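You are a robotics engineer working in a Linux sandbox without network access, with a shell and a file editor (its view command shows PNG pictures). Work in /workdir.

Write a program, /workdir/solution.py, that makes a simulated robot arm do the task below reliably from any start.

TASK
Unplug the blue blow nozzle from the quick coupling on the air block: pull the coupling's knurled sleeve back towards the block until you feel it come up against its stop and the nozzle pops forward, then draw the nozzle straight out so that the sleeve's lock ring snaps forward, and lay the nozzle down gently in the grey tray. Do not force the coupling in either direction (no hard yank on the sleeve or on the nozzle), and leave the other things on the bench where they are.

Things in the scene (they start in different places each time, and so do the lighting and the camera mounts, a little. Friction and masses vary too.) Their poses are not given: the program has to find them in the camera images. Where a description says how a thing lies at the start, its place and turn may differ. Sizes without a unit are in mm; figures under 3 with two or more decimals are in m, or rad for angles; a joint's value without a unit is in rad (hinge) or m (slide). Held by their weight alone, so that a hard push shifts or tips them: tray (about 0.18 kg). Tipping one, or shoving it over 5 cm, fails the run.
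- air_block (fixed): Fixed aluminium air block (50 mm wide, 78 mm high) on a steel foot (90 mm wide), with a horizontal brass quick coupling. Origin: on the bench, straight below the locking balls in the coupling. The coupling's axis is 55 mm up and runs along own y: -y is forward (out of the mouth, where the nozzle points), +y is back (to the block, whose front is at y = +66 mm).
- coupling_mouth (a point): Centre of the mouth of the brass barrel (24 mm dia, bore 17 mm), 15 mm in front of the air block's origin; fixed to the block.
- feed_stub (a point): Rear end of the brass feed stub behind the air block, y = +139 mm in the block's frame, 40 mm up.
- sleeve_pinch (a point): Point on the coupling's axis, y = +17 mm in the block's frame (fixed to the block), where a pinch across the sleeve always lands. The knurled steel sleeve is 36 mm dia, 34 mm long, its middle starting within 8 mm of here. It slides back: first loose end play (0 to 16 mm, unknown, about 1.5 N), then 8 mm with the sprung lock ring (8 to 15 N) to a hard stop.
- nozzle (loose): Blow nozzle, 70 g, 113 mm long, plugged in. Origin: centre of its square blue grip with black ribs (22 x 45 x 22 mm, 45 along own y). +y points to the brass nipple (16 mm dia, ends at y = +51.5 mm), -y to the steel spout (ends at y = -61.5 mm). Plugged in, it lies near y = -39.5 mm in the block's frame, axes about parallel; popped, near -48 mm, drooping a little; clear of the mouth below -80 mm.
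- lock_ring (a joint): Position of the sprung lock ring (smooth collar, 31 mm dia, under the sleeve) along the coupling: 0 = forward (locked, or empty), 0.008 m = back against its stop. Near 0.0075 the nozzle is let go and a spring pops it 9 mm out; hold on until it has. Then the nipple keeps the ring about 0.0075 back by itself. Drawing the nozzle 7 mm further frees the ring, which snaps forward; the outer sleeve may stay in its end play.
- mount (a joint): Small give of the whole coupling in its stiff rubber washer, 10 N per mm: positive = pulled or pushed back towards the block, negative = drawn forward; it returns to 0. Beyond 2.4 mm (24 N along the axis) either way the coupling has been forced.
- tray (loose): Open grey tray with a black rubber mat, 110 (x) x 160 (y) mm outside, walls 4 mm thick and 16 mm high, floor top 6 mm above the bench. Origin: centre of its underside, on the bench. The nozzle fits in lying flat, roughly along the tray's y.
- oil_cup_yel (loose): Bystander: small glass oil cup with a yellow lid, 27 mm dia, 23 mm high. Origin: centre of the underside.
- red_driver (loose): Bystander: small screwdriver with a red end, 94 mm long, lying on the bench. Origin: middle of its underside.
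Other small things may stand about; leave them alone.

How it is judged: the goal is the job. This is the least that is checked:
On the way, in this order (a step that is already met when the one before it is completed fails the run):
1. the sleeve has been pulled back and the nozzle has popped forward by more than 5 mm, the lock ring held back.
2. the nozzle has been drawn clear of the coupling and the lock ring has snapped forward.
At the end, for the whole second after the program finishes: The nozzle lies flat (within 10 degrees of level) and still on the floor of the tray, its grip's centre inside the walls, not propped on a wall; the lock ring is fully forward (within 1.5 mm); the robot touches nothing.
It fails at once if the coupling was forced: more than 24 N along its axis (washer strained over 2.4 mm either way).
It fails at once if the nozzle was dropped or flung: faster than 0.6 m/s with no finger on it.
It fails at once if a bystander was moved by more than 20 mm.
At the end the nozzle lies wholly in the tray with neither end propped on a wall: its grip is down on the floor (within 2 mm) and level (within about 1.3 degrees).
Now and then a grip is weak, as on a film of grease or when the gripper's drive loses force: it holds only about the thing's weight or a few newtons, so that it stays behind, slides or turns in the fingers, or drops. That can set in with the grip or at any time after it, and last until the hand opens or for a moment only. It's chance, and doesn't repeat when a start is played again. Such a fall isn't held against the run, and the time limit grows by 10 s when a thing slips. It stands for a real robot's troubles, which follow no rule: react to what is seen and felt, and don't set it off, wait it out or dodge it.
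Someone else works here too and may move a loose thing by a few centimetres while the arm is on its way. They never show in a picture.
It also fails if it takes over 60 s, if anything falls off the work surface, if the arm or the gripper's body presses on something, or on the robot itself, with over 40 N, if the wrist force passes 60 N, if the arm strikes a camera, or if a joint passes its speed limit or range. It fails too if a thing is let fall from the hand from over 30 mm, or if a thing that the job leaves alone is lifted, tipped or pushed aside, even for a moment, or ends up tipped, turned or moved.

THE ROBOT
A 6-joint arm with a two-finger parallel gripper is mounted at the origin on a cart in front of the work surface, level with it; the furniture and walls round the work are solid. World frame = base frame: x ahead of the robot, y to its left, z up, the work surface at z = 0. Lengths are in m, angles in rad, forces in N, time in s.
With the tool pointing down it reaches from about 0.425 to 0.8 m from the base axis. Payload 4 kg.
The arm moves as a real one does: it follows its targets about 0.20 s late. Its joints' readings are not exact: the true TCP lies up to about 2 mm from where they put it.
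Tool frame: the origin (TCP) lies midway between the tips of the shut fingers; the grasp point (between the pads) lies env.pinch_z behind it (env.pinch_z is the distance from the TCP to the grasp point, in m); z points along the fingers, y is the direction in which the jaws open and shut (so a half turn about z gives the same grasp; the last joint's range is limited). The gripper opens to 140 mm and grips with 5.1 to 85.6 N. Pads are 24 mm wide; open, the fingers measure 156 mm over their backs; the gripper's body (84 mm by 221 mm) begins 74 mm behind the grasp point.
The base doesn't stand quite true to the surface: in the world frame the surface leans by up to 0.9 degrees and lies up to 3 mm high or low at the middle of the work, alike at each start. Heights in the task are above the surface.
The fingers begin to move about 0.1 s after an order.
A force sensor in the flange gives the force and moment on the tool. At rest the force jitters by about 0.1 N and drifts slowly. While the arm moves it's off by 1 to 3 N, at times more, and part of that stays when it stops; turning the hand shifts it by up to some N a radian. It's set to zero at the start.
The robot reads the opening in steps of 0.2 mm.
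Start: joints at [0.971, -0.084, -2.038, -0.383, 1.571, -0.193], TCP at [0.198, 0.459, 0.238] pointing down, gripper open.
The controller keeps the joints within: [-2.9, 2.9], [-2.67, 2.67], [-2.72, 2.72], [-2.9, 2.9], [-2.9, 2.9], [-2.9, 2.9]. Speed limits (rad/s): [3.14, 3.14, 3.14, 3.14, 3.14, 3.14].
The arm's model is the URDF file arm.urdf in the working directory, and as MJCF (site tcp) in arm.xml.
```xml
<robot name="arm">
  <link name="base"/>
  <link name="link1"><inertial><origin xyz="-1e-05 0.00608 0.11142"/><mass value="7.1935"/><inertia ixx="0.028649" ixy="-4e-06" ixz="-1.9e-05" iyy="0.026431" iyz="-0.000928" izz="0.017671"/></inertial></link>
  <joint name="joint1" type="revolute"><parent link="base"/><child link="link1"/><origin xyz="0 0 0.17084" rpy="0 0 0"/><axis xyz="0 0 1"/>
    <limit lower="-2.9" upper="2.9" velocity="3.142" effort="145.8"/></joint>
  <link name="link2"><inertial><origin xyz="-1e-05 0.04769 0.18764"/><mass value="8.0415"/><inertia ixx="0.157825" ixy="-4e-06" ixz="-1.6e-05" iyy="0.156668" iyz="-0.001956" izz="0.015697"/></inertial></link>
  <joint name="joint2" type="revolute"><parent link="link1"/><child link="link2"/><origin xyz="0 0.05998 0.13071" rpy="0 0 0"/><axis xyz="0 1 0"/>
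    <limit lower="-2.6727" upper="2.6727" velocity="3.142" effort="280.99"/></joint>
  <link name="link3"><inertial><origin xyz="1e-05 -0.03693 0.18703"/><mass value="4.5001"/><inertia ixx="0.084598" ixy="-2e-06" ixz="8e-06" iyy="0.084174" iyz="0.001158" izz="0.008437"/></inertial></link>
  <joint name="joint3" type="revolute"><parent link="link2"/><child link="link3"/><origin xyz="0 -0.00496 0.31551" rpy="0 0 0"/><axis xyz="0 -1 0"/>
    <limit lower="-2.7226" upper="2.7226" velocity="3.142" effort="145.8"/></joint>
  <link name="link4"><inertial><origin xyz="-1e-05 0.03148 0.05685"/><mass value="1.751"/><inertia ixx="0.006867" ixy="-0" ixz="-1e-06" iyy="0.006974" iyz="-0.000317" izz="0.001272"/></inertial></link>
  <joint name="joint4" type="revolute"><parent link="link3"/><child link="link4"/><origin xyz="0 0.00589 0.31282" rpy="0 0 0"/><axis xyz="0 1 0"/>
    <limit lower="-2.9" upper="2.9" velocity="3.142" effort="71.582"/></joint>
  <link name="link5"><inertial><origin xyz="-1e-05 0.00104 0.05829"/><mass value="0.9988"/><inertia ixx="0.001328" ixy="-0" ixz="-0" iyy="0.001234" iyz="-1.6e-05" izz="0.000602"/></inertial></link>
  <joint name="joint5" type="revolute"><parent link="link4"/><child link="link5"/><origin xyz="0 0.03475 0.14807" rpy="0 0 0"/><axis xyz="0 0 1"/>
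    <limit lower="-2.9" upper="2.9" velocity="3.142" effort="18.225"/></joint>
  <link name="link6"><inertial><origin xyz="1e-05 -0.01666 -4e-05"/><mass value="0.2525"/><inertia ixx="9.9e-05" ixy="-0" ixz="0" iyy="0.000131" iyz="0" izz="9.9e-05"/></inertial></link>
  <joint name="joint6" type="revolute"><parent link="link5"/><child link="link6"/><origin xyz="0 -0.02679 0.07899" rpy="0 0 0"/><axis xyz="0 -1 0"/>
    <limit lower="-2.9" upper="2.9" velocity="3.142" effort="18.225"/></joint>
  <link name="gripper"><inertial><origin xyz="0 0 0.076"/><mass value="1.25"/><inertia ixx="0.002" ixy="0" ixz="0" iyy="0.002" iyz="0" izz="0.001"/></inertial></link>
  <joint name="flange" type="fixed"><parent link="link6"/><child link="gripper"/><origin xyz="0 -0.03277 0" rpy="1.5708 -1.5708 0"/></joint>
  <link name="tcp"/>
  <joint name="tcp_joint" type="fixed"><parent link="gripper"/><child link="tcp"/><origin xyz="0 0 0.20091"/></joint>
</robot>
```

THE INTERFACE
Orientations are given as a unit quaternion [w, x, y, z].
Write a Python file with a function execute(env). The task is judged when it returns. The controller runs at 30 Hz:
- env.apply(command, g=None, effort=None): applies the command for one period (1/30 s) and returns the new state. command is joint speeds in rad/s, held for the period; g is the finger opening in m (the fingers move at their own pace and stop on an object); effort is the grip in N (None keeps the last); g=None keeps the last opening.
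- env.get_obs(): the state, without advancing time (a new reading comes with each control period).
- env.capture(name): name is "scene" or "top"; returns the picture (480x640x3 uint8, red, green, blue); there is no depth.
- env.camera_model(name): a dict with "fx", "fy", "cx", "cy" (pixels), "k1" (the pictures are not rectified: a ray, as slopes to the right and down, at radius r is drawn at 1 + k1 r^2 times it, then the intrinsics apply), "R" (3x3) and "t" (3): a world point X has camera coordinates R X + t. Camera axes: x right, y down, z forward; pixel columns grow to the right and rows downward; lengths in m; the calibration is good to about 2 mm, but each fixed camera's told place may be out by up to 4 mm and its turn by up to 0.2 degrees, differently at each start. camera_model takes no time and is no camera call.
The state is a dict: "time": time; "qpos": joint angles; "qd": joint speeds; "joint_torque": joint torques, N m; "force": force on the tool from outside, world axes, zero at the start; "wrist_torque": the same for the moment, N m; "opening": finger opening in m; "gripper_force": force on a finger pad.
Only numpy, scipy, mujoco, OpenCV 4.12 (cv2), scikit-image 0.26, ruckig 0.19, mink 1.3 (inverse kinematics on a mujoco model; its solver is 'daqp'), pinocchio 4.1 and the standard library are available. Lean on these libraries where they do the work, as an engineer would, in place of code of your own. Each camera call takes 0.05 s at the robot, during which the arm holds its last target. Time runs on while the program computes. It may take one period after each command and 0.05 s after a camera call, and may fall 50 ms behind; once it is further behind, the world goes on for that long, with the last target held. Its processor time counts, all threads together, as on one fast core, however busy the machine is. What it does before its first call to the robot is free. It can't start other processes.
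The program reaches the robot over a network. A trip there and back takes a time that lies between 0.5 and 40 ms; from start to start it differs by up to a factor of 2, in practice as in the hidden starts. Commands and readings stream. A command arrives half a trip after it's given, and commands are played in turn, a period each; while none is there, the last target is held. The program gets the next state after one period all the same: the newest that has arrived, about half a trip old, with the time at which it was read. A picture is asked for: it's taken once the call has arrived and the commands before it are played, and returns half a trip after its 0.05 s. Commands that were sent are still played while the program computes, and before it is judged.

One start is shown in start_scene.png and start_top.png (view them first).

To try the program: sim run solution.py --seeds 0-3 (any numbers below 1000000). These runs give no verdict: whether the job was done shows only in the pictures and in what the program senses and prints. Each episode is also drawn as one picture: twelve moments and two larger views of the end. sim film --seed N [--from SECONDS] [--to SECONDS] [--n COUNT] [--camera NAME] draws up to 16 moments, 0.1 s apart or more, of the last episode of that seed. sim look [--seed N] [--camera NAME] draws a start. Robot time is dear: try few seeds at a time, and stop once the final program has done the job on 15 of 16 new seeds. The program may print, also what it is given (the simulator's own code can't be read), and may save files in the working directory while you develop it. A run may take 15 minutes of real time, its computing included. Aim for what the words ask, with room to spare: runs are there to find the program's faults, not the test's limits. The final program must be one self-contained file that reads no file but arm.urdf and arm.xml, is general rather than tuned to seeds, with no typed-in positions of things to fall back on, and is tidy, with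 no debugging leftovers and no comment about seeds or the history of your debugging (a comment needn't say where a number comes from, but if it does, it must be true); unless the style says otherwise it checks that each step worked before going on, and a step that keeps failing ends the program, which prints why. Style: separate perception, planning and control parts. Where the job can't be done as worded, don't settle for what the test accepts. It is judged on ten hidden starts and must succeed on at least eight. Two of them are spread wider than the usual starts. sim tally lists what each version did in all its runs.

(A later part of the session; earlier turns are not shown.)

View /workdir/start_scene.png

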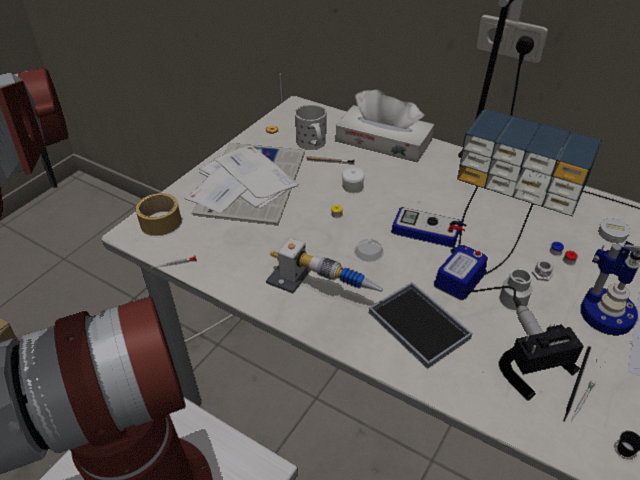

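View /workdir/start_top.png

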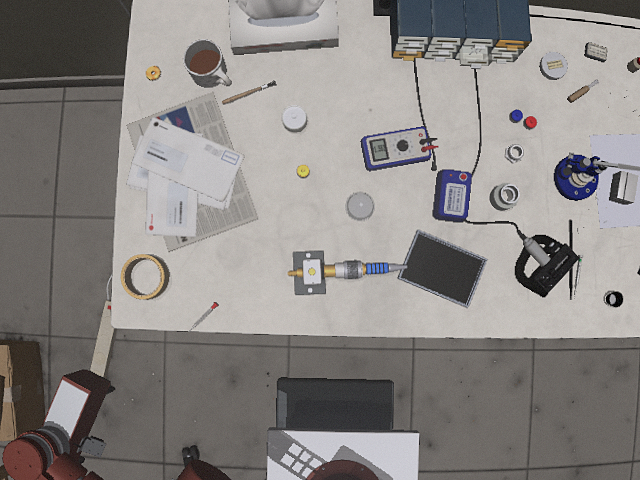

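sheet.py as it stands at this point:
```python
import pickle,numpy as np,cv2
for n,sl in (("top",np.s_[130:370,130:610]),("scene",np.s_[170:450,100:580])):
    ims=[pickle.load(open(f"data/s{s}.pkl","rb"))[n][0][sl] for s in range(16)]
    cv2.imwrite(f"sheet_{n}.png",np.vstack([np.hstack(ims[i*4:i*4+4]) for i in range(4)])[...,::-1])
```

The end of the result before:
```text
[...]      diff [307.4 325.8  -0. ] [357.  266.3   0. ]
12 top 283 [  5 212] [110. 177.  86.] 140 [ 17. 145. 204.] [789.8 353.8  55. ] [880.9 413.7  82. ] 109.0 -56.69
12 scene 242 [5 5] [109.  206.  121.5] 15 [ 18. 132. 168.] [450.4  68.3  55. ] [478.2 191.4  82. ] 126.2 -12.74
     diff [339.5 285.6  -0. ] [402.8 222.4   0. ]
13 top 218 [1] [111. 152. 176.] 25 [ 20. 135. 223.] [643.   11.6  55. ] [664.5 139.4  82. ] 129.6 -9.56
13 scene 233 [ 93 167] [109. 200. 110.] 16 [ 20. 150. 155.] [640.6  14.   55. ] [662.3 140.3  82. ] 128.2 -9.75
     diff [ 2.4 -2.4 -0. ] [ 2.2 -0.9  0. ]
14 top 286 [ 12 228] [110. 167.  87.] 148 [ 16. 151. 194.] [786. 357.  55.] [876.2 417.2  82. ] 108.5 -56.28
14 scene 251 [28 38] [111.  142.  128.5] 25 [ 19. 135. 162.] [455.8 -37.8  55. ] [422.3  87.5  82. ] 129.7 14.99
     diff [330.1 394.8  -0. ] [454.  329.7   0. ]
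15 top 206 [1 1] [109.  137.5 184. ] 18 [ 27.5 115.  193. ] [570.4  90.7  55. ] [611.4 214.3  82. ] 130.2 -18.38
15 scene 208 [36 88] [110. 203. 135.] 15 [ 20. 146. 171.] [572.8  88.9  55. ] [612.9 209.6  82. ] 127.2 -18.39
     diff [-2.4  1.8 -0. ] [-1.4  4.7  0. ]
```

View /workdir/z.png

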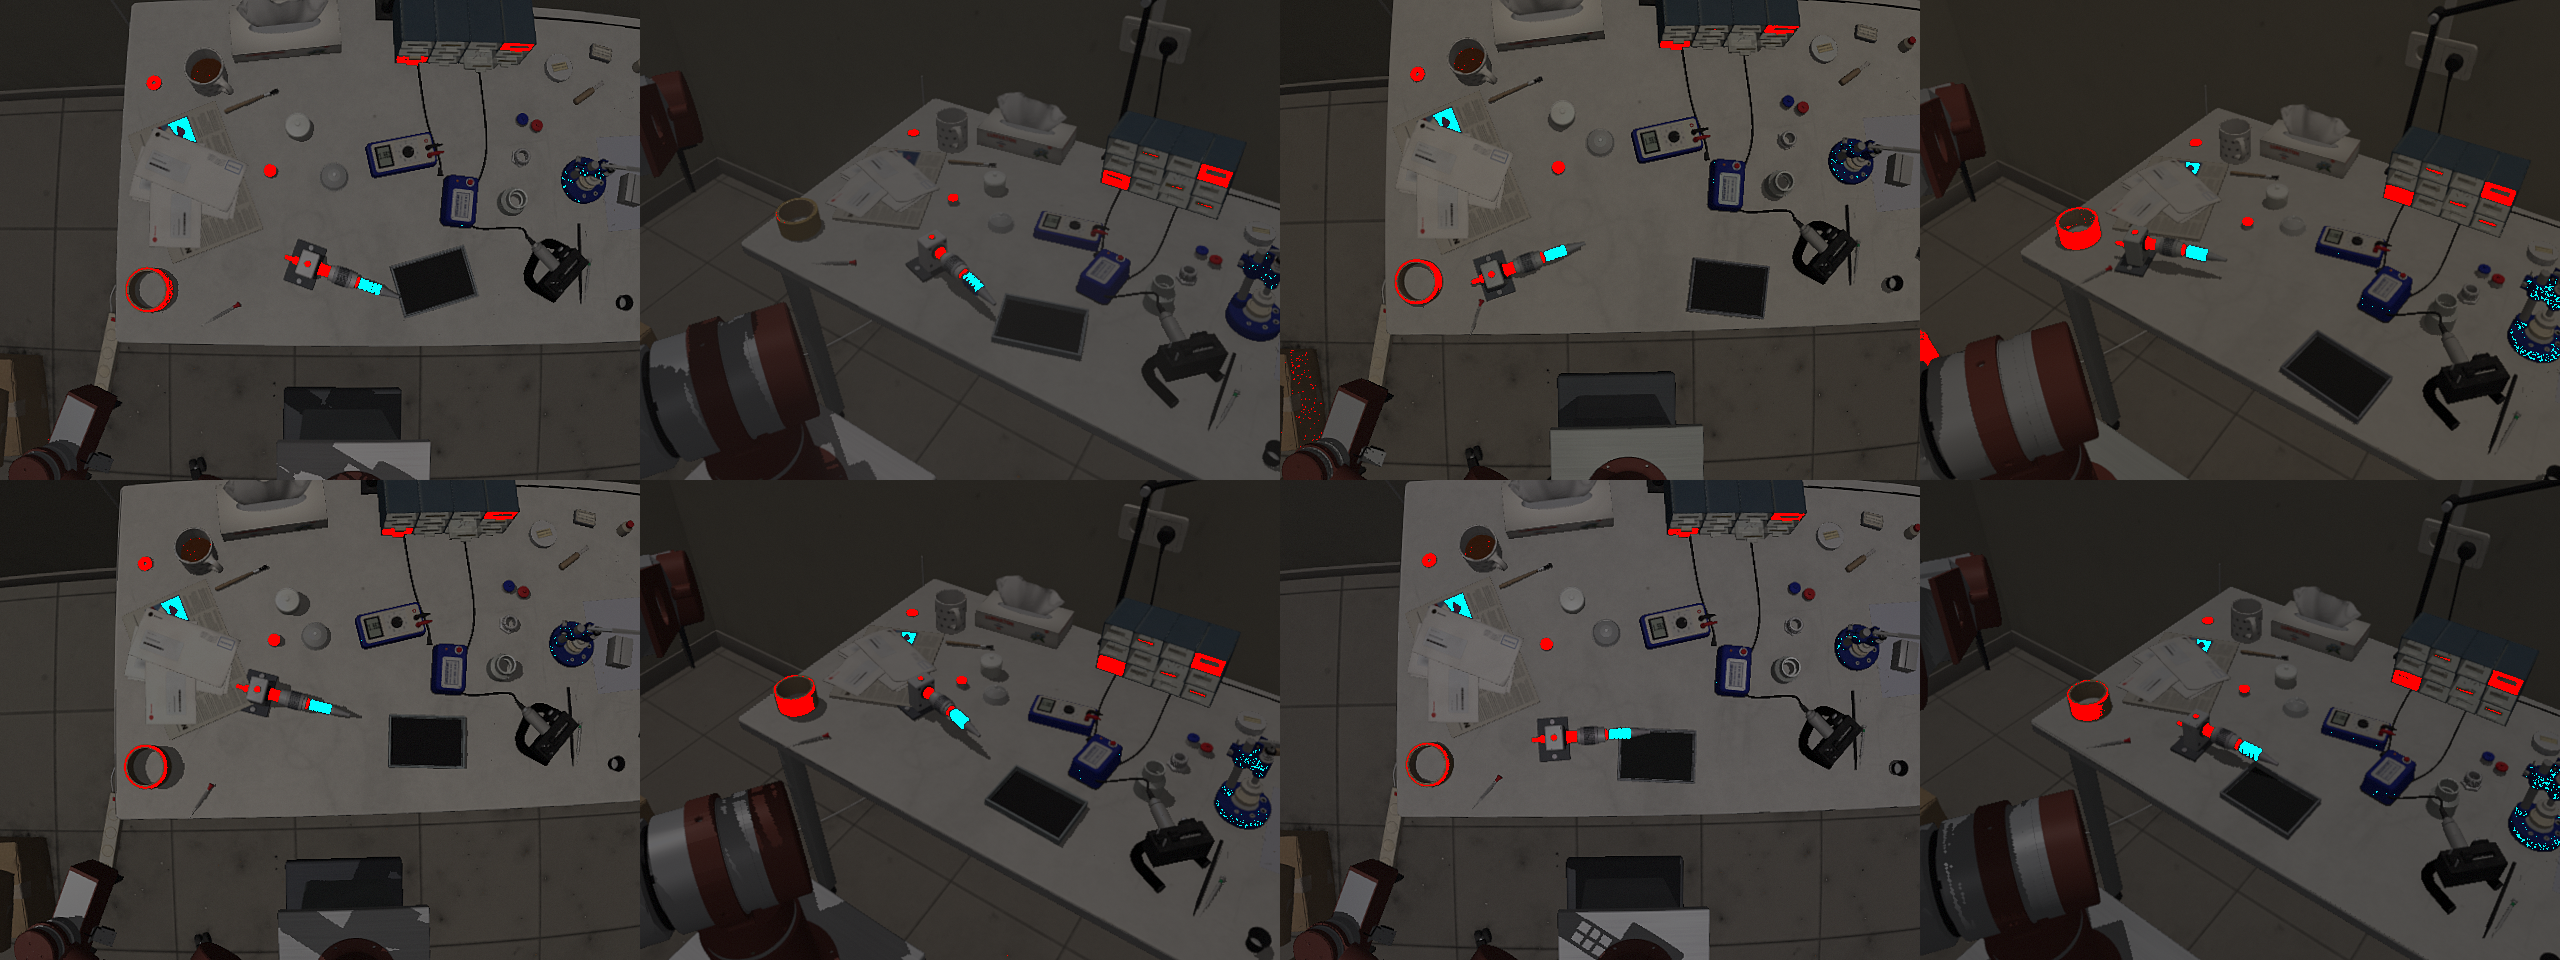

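```bash
cd /workdir; cat > p2.py <<'E'
import pickle,numpy as np,cv2,time
class View:
    def __init__(s,c,im):
        s.K=np.array([[c['fx'],0,c['cx']],[0,c['fy'],c['cy']],[0,0,1]]); s.k1=c['k1']; s.R=c['R']; s.t=c['t']; s.eye=-s.R.T@s.t
        gx,gy=np.meshgrid(np.linspace(.42,.75,25),np.linspace(-.3,.3,40))
        uv=s.project(np.stack([gx,gy,0*gx],-1)).reshape(-1,2).round().astype(int)
        px=im[uv[:,1].clip(0,479),uv[:,0].clip(0,639)].astype(float); L=px.sum(1)
        bench=np.median(px[L>=np.median(L)],0); s.bench=bench
        s.rgb=im.astype(np.float32)/bench.astype(np.float32)
    def project(s,X):
        c=np.asarray(X)@s.R.T+s.t; n=c[...,:2]/c[...,2:]
        n=n*(1+s.k1*(n**2).sum(-1,keepdims=True)); return n*np.diag(s.K)[:2]+s.K[:2,2]
    def ray(s,uv):
        n=cv2.undistortPointsIter(np.array(uv,float).reshape(-1,1,2),s.K,np.array([s.k1,0,0,0]),None,None,(3,30,1e-9)).reshape(-1,2)
        return np.c_[n,np.ones(len(n))]@s.R
    def onz(s,uv,z):
        d=s.ray(uv); return s.eye+d*((z-s.eye[2])/d[:,2:])
if __name__=="__main__":
  np.set_printoptions(precision=1,suppress=True,linewidth=200)
  A=[]
  for s in range(16):
    D=pickle.load(open(f"data/s{s}.pkl","rb")); res={}
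    for n in ("top","scene"):
        v=View(D[n+"_cam"],D[n][0]); hsv=cv2.cvtColor(cv2.GaussianBlur(v.rgb,(3,3),0.6),cv2.COLOR_RGB2HSV)
        blue=cv2.inRange(hsv,(205,.45,.25),(231,1,9)); brass=cv2.inRange(hsv,(25,.35,.3),(60,1,9))
        N,l,st,ce=cv2.connectedComponentsWithStats(cv2.morphologyEx(blue,cv2.MORPH_CLOSE,np.ones((3,3))))
        G=v.onz(ce,.055); ok=(G[:,0]<.72)&(abs(G[:,1])<.25); ok[0]=0
        i=np.argmax(st[:,4]*ok); pts=np.argwhere(l==i)[:,::-1]; M=cv2.moments(cv2.convexHull(pts)); gu=[M['m10']/M['m00'],M['m01']/M['m00']]
        g=v.onz(gu,.055)[0]
        N2,l2,st2,ce2=cv2.connectedComponentsWithStats(brass)
        P=v.onz(ce2,.082); d=np.linalg.norm(P[:,:2]-g[:2],axis=1)
        j=np.argmin(abs(d-.128)+(st2[:,4]<10)+(st2[:,4]>45)+(P[:,1]<g[1]+.1))
        w=P[j]-g; yaw=np.degrees(np.arctan2(-w[0],w[1])); res[n]=(g,P[j],yaw,v,gu,ce2[j])
        print(s,n,v.bench,st[i,4],np.percentile(hsv[(l==i)&(blue>0)],[10,50,90],0).T.ravel()*np.repeat([1,100,100],3),st2[j,4],np.median(hsv[l2==j],0)*[1,100,100],g*1e3,round(d[j]*1e3,1),round(yaw,2))
    def tri(k):
        a,b=res['top'],res['scene']; da,db=a[3].ray(a[k])[0],b[3].ray(b[k])[0]
        t=np.linalg.lstsq(np.c_[da,-db],b[3].eye-a[3].eye,rcond=None)[0]; return (a[3].eye+t[0]*da+b[3].eye+t[1]*db)/2
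    A.append(np.r_[(res['top'][0]-res['scene'][0])[:2]*1e3,(res['top'][1]-res['scene'][1])[:2]*1e3,res['top'][2]-res['scene'][2],tri(4)*1e3,tri(5)*1e3])
  A=np.array(A);print(A,A.mean(0),A.std(0),sep="\n")
E
python p2.py
python - <<'E'
import mujoco,numpy as np
m=mujoco.MjModel.from_xml_path('/workdir/arm.xml');d=mujoco.MjData(m);d.qpos[:]=[0.971, -0.084, -2.038, -0.383, 1.571, -0.193];mujoco.mj_forward(m,d);print(d.site_xpos,d.site_xmat.reshape(3,3).round(3))
E
```

```text
0 top [185. 180. 173.] 241 [220.2 220.8 222.8  53.6  73.3  78.2  42.2  81.8 101.1] 31 [ 40.8  51.9 122.9] [474.  -25.7  55. ] 129.7 -19.5
0 scene [164. 160. 155.] 202 [221.4 222.9 225.1  48.1  57.8  64.1  65.7  84.2  97.6] 20 [ 41.6  47.2 104. ] [471.9 -25.1  55. ] 127.9 -19.1
1 top [186. 177. 163.] 239 [219.8 220.4 222.1  63.4  72.8  76.8  57.6  91.4 111.2] 34 [34.2 54.5 98.4] [511.  140.8  55. ] 129.8 17.83
1 scene [168. 159. 146.] 264 [216.9 218.6 221.4  64.6  78.3  83.6  45.1  73.2 103. ] 22 [38.  55.  95.3] [514.8 137.5  55. ] 129.0 17.69
2 top [192. 185. 177.] 230 [221.3 221.9 224.2  62.   73.   77.4  46.4  75.8  97.5] 32 [ 39.7  52.  117.4] [575.7  58.8  55. ] 128.6 -16.47
2 scene [167. 161. 155.] 223 [219.2 220.6 223.5  62.4  77.8  82.3  42.   72.8  92. ] 18 [ 40.   55.3 105.2] [568.8  62.5  55. ] 128.8 -17.06
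3 top [187. 181. 177.] 232 [219.5 220.1 221.7  57.9  65.5  71.6  50.8  78.5 106.9] 30 [ 38.5  54.1 115.8] [519.   21.4  55. ] 130.5 3.25
3 scene [158. 154. 150.] 267 [217.3 219.  221.5  62.1  78.5  84.2  36.6  66.1  90.2] 21 [40.6 57.5 94.9] [517.9  26.   55. ] 129.1 2.89
4 top [188. 189. 182.] 229 [219.1 220.1 222.3  60.3  69.3  74.1  51.4  85.6 107.2] 28 [50.4 50.7 98.2] [518.6  89.2  55. ] 129.2 -17.03
4 scene [174. 167. 159.] 160 [220.5 222.  224.4  48.9  59.8  65.2  69.8  84.7  96.5] 16 [40.4 50.5 98.6] [524.1  92.8  55. ] 125.1 -15.41
5 top [192. 191. 180.] 227 [221.3 221.9 224.1  60.9  69.7  74.3  53.7  88.  112.4] 12 [58.5 46.  98.8] [518.2 119.2  55. ] 131.5 -8.93
5 scene [185. 177. 167.] 236 [217.6 219.5 223.1  62.9  80.   85.6  34.4  77.7  98.2] 17 [49.8 53.6 97.9] [519.8 121.4  55. ] 128.7 -8.77
6 top [176. 172. 169.] 214 [222.9 224.  225.3  51.7  61.   63.4  70.7  91.1 104.2] 26 [51.7 43.5 98.7] [510.2 -28.6  55. ] 130.2 -5.1
6 scene [175. 169. 166.] 247 [221.5 223.8 226.9  47.4  59.6  66.4  53.5  81.7  96.8] 19 [41.1 50.4 96.3] [513.2 -23.5  55. ] 129.2 -4.79
7 top [173. 168. 163.] 236 [220.9 221.7 223.   63.9  72.8  77.1  54.1  86.9 111.2] 10 [ 58.1  46.1 106.9] [507.6 128.9  55. ] 131.9 -11.68
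7 scene [177. 172. 166.] 160 [221.2 222.8 225.9  51.   63.3  68.7  58.2  86.3 100. ] 18 [ 44.   46.9 103.4] [506.8 131.5  55. ] 125.5 -10.13
8 top [193. 192. 177.] 222 [221.  221.7 223.7  60.3  69.4  74.7  51.8  77.6  99.9] 30 [52.2 48.5 98.9] [493.4 138.7  55. ] 129.1 11.31
8 scene [183. 171. 157.] 157 [222.  223.5 225.4  49.1  58.4  64.7  64.7  82.   93.8] 16 [41.1 51.2 95.6] [501.2 143.9  55. ] 126.9 12.96
9 top [196. 189. 182.] 227 [220.  220.6 221.9  54.9  68.9  75.3  41.1  81.  103.2] 28 [ 49.7  49.5 103.2] [644.  -35.4  55. ] 129.7 11.27
9 scene [179. 173. 169.] 260 [217.7 219.9 222.5  64.1  77.9  84.7  31.8  64.3  93.2] 20 [42.3 51.9 96.6] [638.4 -33.6  55. ] 130.4 11.05
10 top [189. 180. 172.] 210 [220.5 221.3 222.7  49.   60.   62.9  74.1 101.1 117.5] 27 [ 41.6  48.7 121.9] [485.    3.1  55. ] 130.0 -14.02
10 scene [166. 157. 147.] 190 [221.6 223.  224.9  47.2  54.6  61.5  72.5  88.7 101.4] 19 [ 40.8  48.1 108.2] [489.3   5.3  55. ] 129.4 -13.6
11 top [176. 170. 165.] 239 [220.7 221.4 223.   62.9  75.6  79.   50.5  89.  110.5] 32 [ 38.8  55.6 101.6] [474.2  22.5  55. ] 128.7 -18.9
11 scene [146. 140. 135.] 256 [218.  219.5 222.4  61.5  75.6  83.4  49.6  85.5 109.6] 22 [ 41.6  57.8 111. ] [473.8  23.4  55. ] 127.5 -18.93
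12 top [191. 186. 181.] 219 [219.8 220.5 221.9  60.1  66.5  72.5  55.6  91.9 116.5] 21 [ 55.4  44.8 110.4] [449.4  70.5  55. ] 130.9 -13.09
12 scene [157. 154. 150.] 256 [217.5 219.2 222.7  65.9  81.3  85.9  33.9  76.8  98.3] 20 [ 37.   45.2 107.1] [449.4  66.8  55. ] 128.6 -13.07
13 top [185. 182. 176.] 225 [221.1 222.  223.4  49.9  61.3  64.8  66.3  97.5 112.5] 29 [ 39.6  49.9 120.4] [643.1  11.9  55. ] 129.4 -9.74
13 scene [154. 151. 147.] 240 [217.  218.7 221.5  62.5  79.2  84.1  44.1  75.   98.1] 18 [ 40.7  55.4 101.5] [640.7  13.3  55. ] 129.4 -9.86
14 top [189. 180. 172.] 238 [219.4 220.1 221.8  56.7  69.   75.6  45.9  90.9 116.5] 33 [ 40.2  53.  119.3] [453.3 -38.   55. ] 129.5 14.67
14 scene [154. 149. 143.] 303 [221.  223.  224.9  48.4  56.8  65.1  69.   85.4 102. ] 27 [ 40.   48.4 105.1] [454.1 -38.1  55. ] 129.5 14.21
15 top [194. 193. 185.] 216 [219.1 220.2 225.5  47.1  55.6  59.8  74.7  97.3 106.7] 24 [54.7 41.2 98.3] [570.3  91.   55. ] 129.6 -18.2
15 scene [172. 166. 161.] 214 [218.  219.8 223.5  61.4  80.9  86.2  36.6  83.3 103.5] 16 [43.  53.6 98.6] [572.4  87.7  55. ] 128.1 -18.32
[[  2.1  -0.6   3.6   0.8  -0.4 473.5 -25.1  53.7 516.9  97.3  79. ]
 [ -3.8   3.3  -4.4   3.9   0.1 512.4 138.8  56.  473.1 262.   83. ]
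 [  6.9  -3.7   5.6  -3.5   0.6 573.9  61.7  51.9 610.5 184.8  80. ]
 [  1.1  -4.6   0.2  -3.3   0.4 517.6  23.2  57.  510.7 152.5  83.8]
 [ -5.6  -3.7  -1.   -0.8  -1.6 518.4  88.8  61.7 556.3 212.5  83.2]
 [ -1.6  -2.2  -0.8   0.5  -0.2 517.8 119.3  57.6 538.9 248.7  82.3]
 [ -3.   -5.2  -2.2  -4.2  -0.3 509.2 -27.3  60.9 521.  101.7  86.2]
 [  0.8  -2.5   5.4   3.1  -1.5 506.8 129.9  55.9 534.2 259.4  76.7]
 [ -7.9  -5.3  -4.7  -2.4  -1.6 493.2 137.8  64.2 468.4 264.   86.8]
 [  5.6  -1.8   5.2  -2.6   0.2 643.3 -33.8  51.6 617.5  93.9  79.6]
 [ -4.2  -2.3  -3.2  -2.   -0.4 485.1   3.   59.8 516.5 128.8  85.4]
 [  0.4  -0.9   0.7   0.3   0.  473.9  22.9  55.2 515.9 144.5  81.2]
 [ -0.1   3.7   0.5   5.9  -0.  450.3  69.4  52.7 480.5 196.9  78.1]
 [  2.4  -1.4   2.1  -1.4   0.1 642.6  12.9  53.9 664.5 140.4  81.2]
 [ -0.8   0.1  -1.8  -0.2   0.5 453.4 -38.2  55.6 420.8  86.8  83.5]
 [ -2.1   3.3  -1.8   4.9   0.1 571.4  89.4  54.8 612.4 212.4  80.8]]
[ -0.6  -1.5   0.2  -0.   -0.3 521.4  48.3  56.4 534.9 174.2  81.9]
[ 3.8  2.8  3.3  3.   0.7 56.8 62.1  3.5 62.2 62.2  2.8]
[[0.19796182 0.45904916 0.23846987]] [[ 0.396  0.918 -0.   ]
 [ 0.918 -0.396 -0.   ]
 [-0.    -0.    -1.   ]]
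```

```bash
cd /workdir; cat > z2.py <<'E'
from p2 import *
rows=[]
for s,g in ((4,(518,89)),(7,(507,129)),(8,(493,138)),(9,(643,-34))):
    D=pickle.load(open(f"data/s{s}.pkl","rb")); r=[]
    for n in ("top","scene"):
        v=View(D[n+"_cam"],D[n][0]); u=v.project(np.array([g[0],g[1]+50,55])/1e3).astype(int)
        c=v.rgb[u[1]-30:u[1]+30,u[0]-55:u[0]+55]
        R,G,B=c.transpose(2,0,1)
        r.append(np.clip(c*200,0,255)); r.append(np.clip(np.dstack([(np.minimum(R,G)-B)*500,(G-R)*500,(B-R)*400]),0,255))
    rows.append(np.hstack(r))
cv2.imwrite("z.png",cv2.resize(np.vstack(rows).astype(np.uint8)[...,::-1],None,fx=4.5,fy=4.5,interpolation=0))
E
python z2.py
```

View /workdir/z.png

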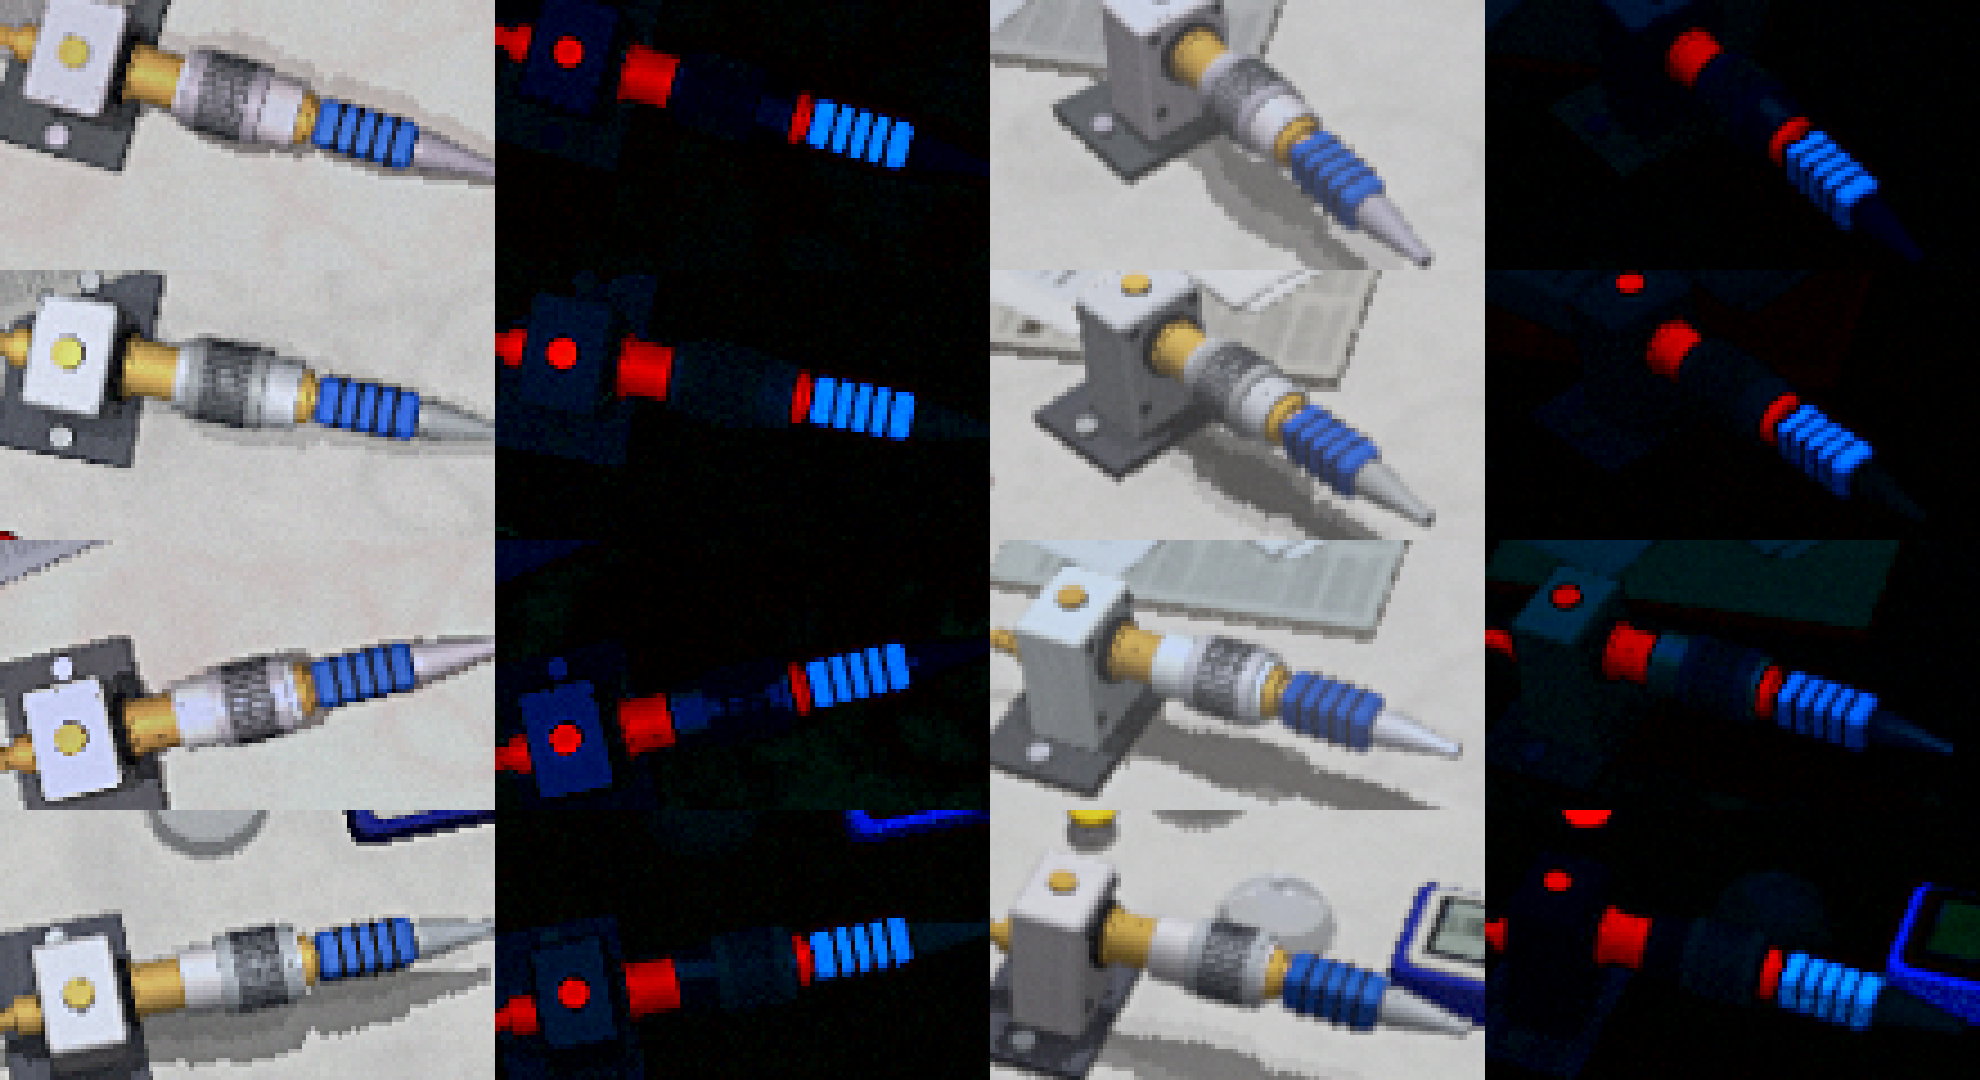

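```bash
cd /workdir; cat > core.py <<'E'
import cv2, mink, mujoco, numpy as np
from ruckig import InputParameter, Ruckig, Synchronization, Trajectory
from p2 import View
DT=1/30
def heading(yaw): return np.array([-np.sin(yaw),np.cos(yaw),0.])
def across(yaw): return np.array([np.cos(yaw),np.sin(yaw),0.])
def masks(v):
    r,g,b=cv2.split(v.rgb)
    blue=((b-r>.17)&(g-r>.17*(b-r))&(g-r<.6*(b-r))).astype(np.uint8); brass=(np.minimum(r,g)-b>.13).astype(np.uint8)
    return blue,brass
def coupling(v):
    blue,brass=masks(v)
    N,l,st,ce=cv2.connectedComponentsWithStats(cv2.morphologyEx(blue,cv2.MORPH_CLOSE,np.ones((3,3))))
    G=v.onz(ce,.055); ok=(G[:,0]<.72)&(abs(G[:,1])<.25); ok[0]=0
    i=np.argmax(st[:,4]*ok); pts=np.argwhere((l==i))[:,::-1]; M=cv2.moments(cv2.convexHull(pts)); gu=[M['m10']/M['m00'],M['m01']/M['m00']]
    g=v.onz(gu,.055)[0]
    N2,l2,st2,ce2=cv2.connectedComponentsWithStats(brass)
    P=v.onz(ce2,.082); d=np.linalg.norm(P[:,:2]-g[:2],axis=1)
    j=np.argmin(abs(d-.129)+(st2[:,4]<10)+(st2[:,4]>50)+(P[:,1]<g[1]+.1))
    w=P[j]-g; yaw=np.arctan2(-w[0],w[1])
    return g+.0395*heading(yaw),yaw,d[j],st[i,4],st2[j,4]
class Arm:
    def __init__(s,env):
        s.env=env; s.model=mujoco.MjModel.from_xml_path("arm.xml"); s.cfg=mink.Configuration(s.model); s.fk=mink.Configuration(s.model)
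        s.task=mink.FrameTask("tcp","site",1.,.5,lm_damping=0); s.obs=env.get_obs(); s.cfg.update(s.obs["qpos"])
        T=s.cfg.get_transform_frame_to_world("tcp","site"); R=T.rotation().as_matrix()
        s.pos=T.translation()+R[:,2]*-env.pinch_z; s.yaw=np.arctan2(R[1,1],R[0,1]); s.g=None; s.effort=None
    def measured(s):
        s.fk.update(s.obs["qpos"]); T=s.fk.get_transform_frame_to_world("tcp","site"); return T.translation()-T.rotation().as_matrix()[:,2]*s.env.pinch_z
    def step(s,pos=None,yaw=None):
        if pos is not None: s.pos=np.array(pos)
        if yaw is not None: s.yaw=yaw
        y=across(s.yaw); z=np.array([0,0,-1.]); R=np.c_[np.cross(y,z),y,z]
        s.task.set_target(mink.SE3.from_rotation_and_translation(mink.SO3.from_matrix(R),s.pos+z*s.env.pinch_z))
        q=s.cfg.q
        for _ in range(2): s.cfg.integrate_inplace(mink.solve_ik(s.cfg,[s.task],DT,"daqp",damping=1e-8),DT)
        s.obs=s.env.apply((s.cfg.q-q)/DT,s.g,s.effort); s.env.note(s)
    def wait(s,t):
        for _ in range(round(t/DT)): s.step()
    def move(s,pos,yaw=None,v=.3,a=.8):
        i=InputParameter(4); i.current_position=[*s.pos,s.yaw]; i.target_position=[*pos,s.yaw if yaw is None else yaw]
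        i.max_velocity=[v]*3+[1.2]; i.max_acceleration=[a]*3+[3]; i.max_jerk=[5]*3+[20]; i.synchronization=Synchronization.Phase
        tr=Trajectory(4); Ruckig(4).calculate(i,tr)
        for k in range(1,int(np.ceil(tr.duration/DT))+1):
            p=tr.at_time(min(k*DT,tr.duration))[0]; s.step(p[:3],p[3])
E
cat > x1.py <<'E'
import sys; sys.path.insert(0,"/workdir")
from core import *
import pickle
class Env:
    def __init__(s,e): s.e=e; s.log=[]; s.pics=[]; s.pinch_z=e.pinch_z; s.tag=""
    def __getattr__(s,n): return getattr(s.e,n)
    def note(s,a): s.log.append(dict(a.obs,cmd=a.pos.copy(),yaw=a.yaw,meas=a.measured(),g=a.g,tag=s.tag))
    def snap(s,t): s.pics.append((t,{n:s.e.capture(n) for n in("top","scene")}))
def execute(e):
    env=Env(e); arm=Arm(env)
    cs=[coupling(View(e.camera_model(n),e.capture(n))) for n in("top","scene")]
    o=(cs[0][0]+cs[1][0])/2; yaw=(cs[0][1]+cs[1][1])/2; ax=heading(yaw); lat=across(yaw); up=np.array([0,0,1.])
    print(cs)
    def F(n=6):
        f=[]
        for _ in range(n): arm.step(); f.append(arm.obs["force"])
        return np.mean(f,0)
    def close(width,eff):
        arm.wait(.4); f0=F(); arm.effort=6; 
        for g in np.arange(arm.g,width-.004,-.0008): arm.g=g; arm.step()
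        arm.g=0; arm.wait(.3); f=F()-f0; w=arm.obs["opening"]; print("first",w,f@lat)
        if abs(f@lat)>1.5: arm.move(arm.pos+lat*np.sign(f@lat)*(w-width)/2,v=.01)
        arm.wait(.5); print("second",arm.obs["opening"],(F()-f0)@lat)
        arm.effort=eff; arm.wait(.5); print("third",arm.obs["opening"],(F()-f0)@lat)
        return f0
    try:
        p=o+.017*ax; arm.g=.06; env.tag="go"
        arm.move(p+.08*up,yaw); arm.move(p,v=.1)
        env.tag="close"; f0=close(.036,40); env.snap("gripped")
        env.tag="pull"
        for k in range(450):
            f=arm.obs["force"]-f0
            if -f@ax>17.5: break
            v=.004 if -f@ax<5 else .002
            arm.step(arm.pos+ax*v*DT)
        env.tag="hold"; arm.wait(1.); env.snap("pulled")
        env.tag="relax"; arm.move(arm.pos-.002*ax,v=.005); arm.wait(.4); arm.g=.056; arm.wait(.6)
        env.tag="shift"; p2=arm.pos+ax*((o-.048*ax-arm.pos)@ax)+.003*up
        arm.move(p2,v=.1); arm.g=.04; arm.wait(.3); env.snap("at nozzle")
        env.tag="close2"; f0=close(.022,25); env.snap("nozzle gripped")
        env.tag="draw"
        for k in range(130):
            f=arm.obs["force"]-f0
            if abs(f@ax)>14: print("abort draw"); break
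            arm.step(arm.pos-ax*.011*DT)
        arm.wait(.5); env.snap("drawn")
        env.tag="lift"; arm.move(arm.pos+.03*up); arm.wait(.5); env.snap("lifted")
    finally:
        pickle.dump(dict(log=env.log,pics=env.pics,o=o,yaw=yaw,cams={n:e.camera_model(n) for n in("top","scene")}),open("data/x1.pkl","wb"))
E
python - <<'E'
from core import *
import pickle
A=[]
for s in range(16):
    D=pickle.load(open(f"data/s{s}.pkl","rb")); a,b=[coupling(View(D[n+"_cam"],D[n][0])) for n in("top","scene")]
    A.append([*(a[0]-b[0])[:2]*1e3,np.degrees(a[1]-b[1]),a[2]*1e3,b[2]*1e3,a[3],b[3],a[4],b[4]])
np.set_printoptions(precision=1,suppress=True);A=np.array(A);print(A,A.mean(0),A.std(0))
E
sim run x1.py --seeds 2
```

```text
[[   3.5   -0.3    0.7  129.7  129.1  248.   285.    37.    28. ]
 [  -4.1    4.3    0.9  129.6  130.5  244.   292.    37.    25. ]
 [   5.7   -3.2    0.5  129.6  129.4  232.   232.    39.    21. ]
 [   0.7   -4.5    0.4  130.7  129.4  233.   278.    37.    22. ]
 [  -2.    -1.8   -0.5  129.1  128.6  239.   226.    35.    21. ]
 [  -1.8   -2.3    0.3  129.5  129.2  226.   240.    36.    23. ]
 [  -2.2   -5.7    0.   130.7  129.2  226.   279.    36.    24. ]
 [   2.9   -1.1    0.   130.1  127.9  239.   215.    41.    21. ]
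 [   9.6  -13.9    2.7  434.1  417.4 1560.  1367.    36.    37. ]
 [   5.5   -2.4    0.2  130.1  130.5  230.   271.    35.    23. ]
 [  -2.9   -2.3    0.5  129.9  130.   229.   281.    35.    27. ]
 [   0.    -0.7   -0.1  129.6  127.8  249.   279.    38.    27. ]
 [  -0.5    3.1   -0.2  129.6  128.3  228.   269.    36.    22. ]
 [   1.8   -1.3    0.4  130.4  130.1  251.   254.    39.    21. ]
 [  -1.4    0.3    0.9  129.9  130.1  247.   355.    39.    33. ]
 [  -2.4    3.4    0.6  129.7  129.8  229.   223.    34.    20. ]] [  0.8  -1.8   0.5 148.9 147.3 319.4 334.1  36.9  24.7] [  3.7   4.1   0.7  73.7  69.7 320.4 268.8   1.8   4.6]
seed 2: ran (33.14 s)
  peaks (forces smoothed over 0.04 s; joint_speed as a share of its limit): {'wrist_N': 37.97, 'joint_speed': 0.29}
  printed:
    [(array([0.58642932, 0.09643102, 0.055     ]), np.float64(-0.28575456956768613), np.float64(0.12963315712558987), np.int32(232), np.int32(39)), (array([0.58064472, 0.09953929, 0.055     ]), np.float64(-0.29554224295608617), np.float64(0.12944686802706615), np.int32(233), np.int32(21))]
    first 0.03478 -3.4896251765203443
    second 0.03478 -6.989443993898108
    third 0.034409999999999996 -7.841664429750176
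    first 0.0222 -1.9093531784551765
    second 0.0222 -1.9515977665080648
    third 0.022015 -3.0532845197865397
seed 2 drawn, picture: /workdir/pics/film_17_2.png
1 run
```

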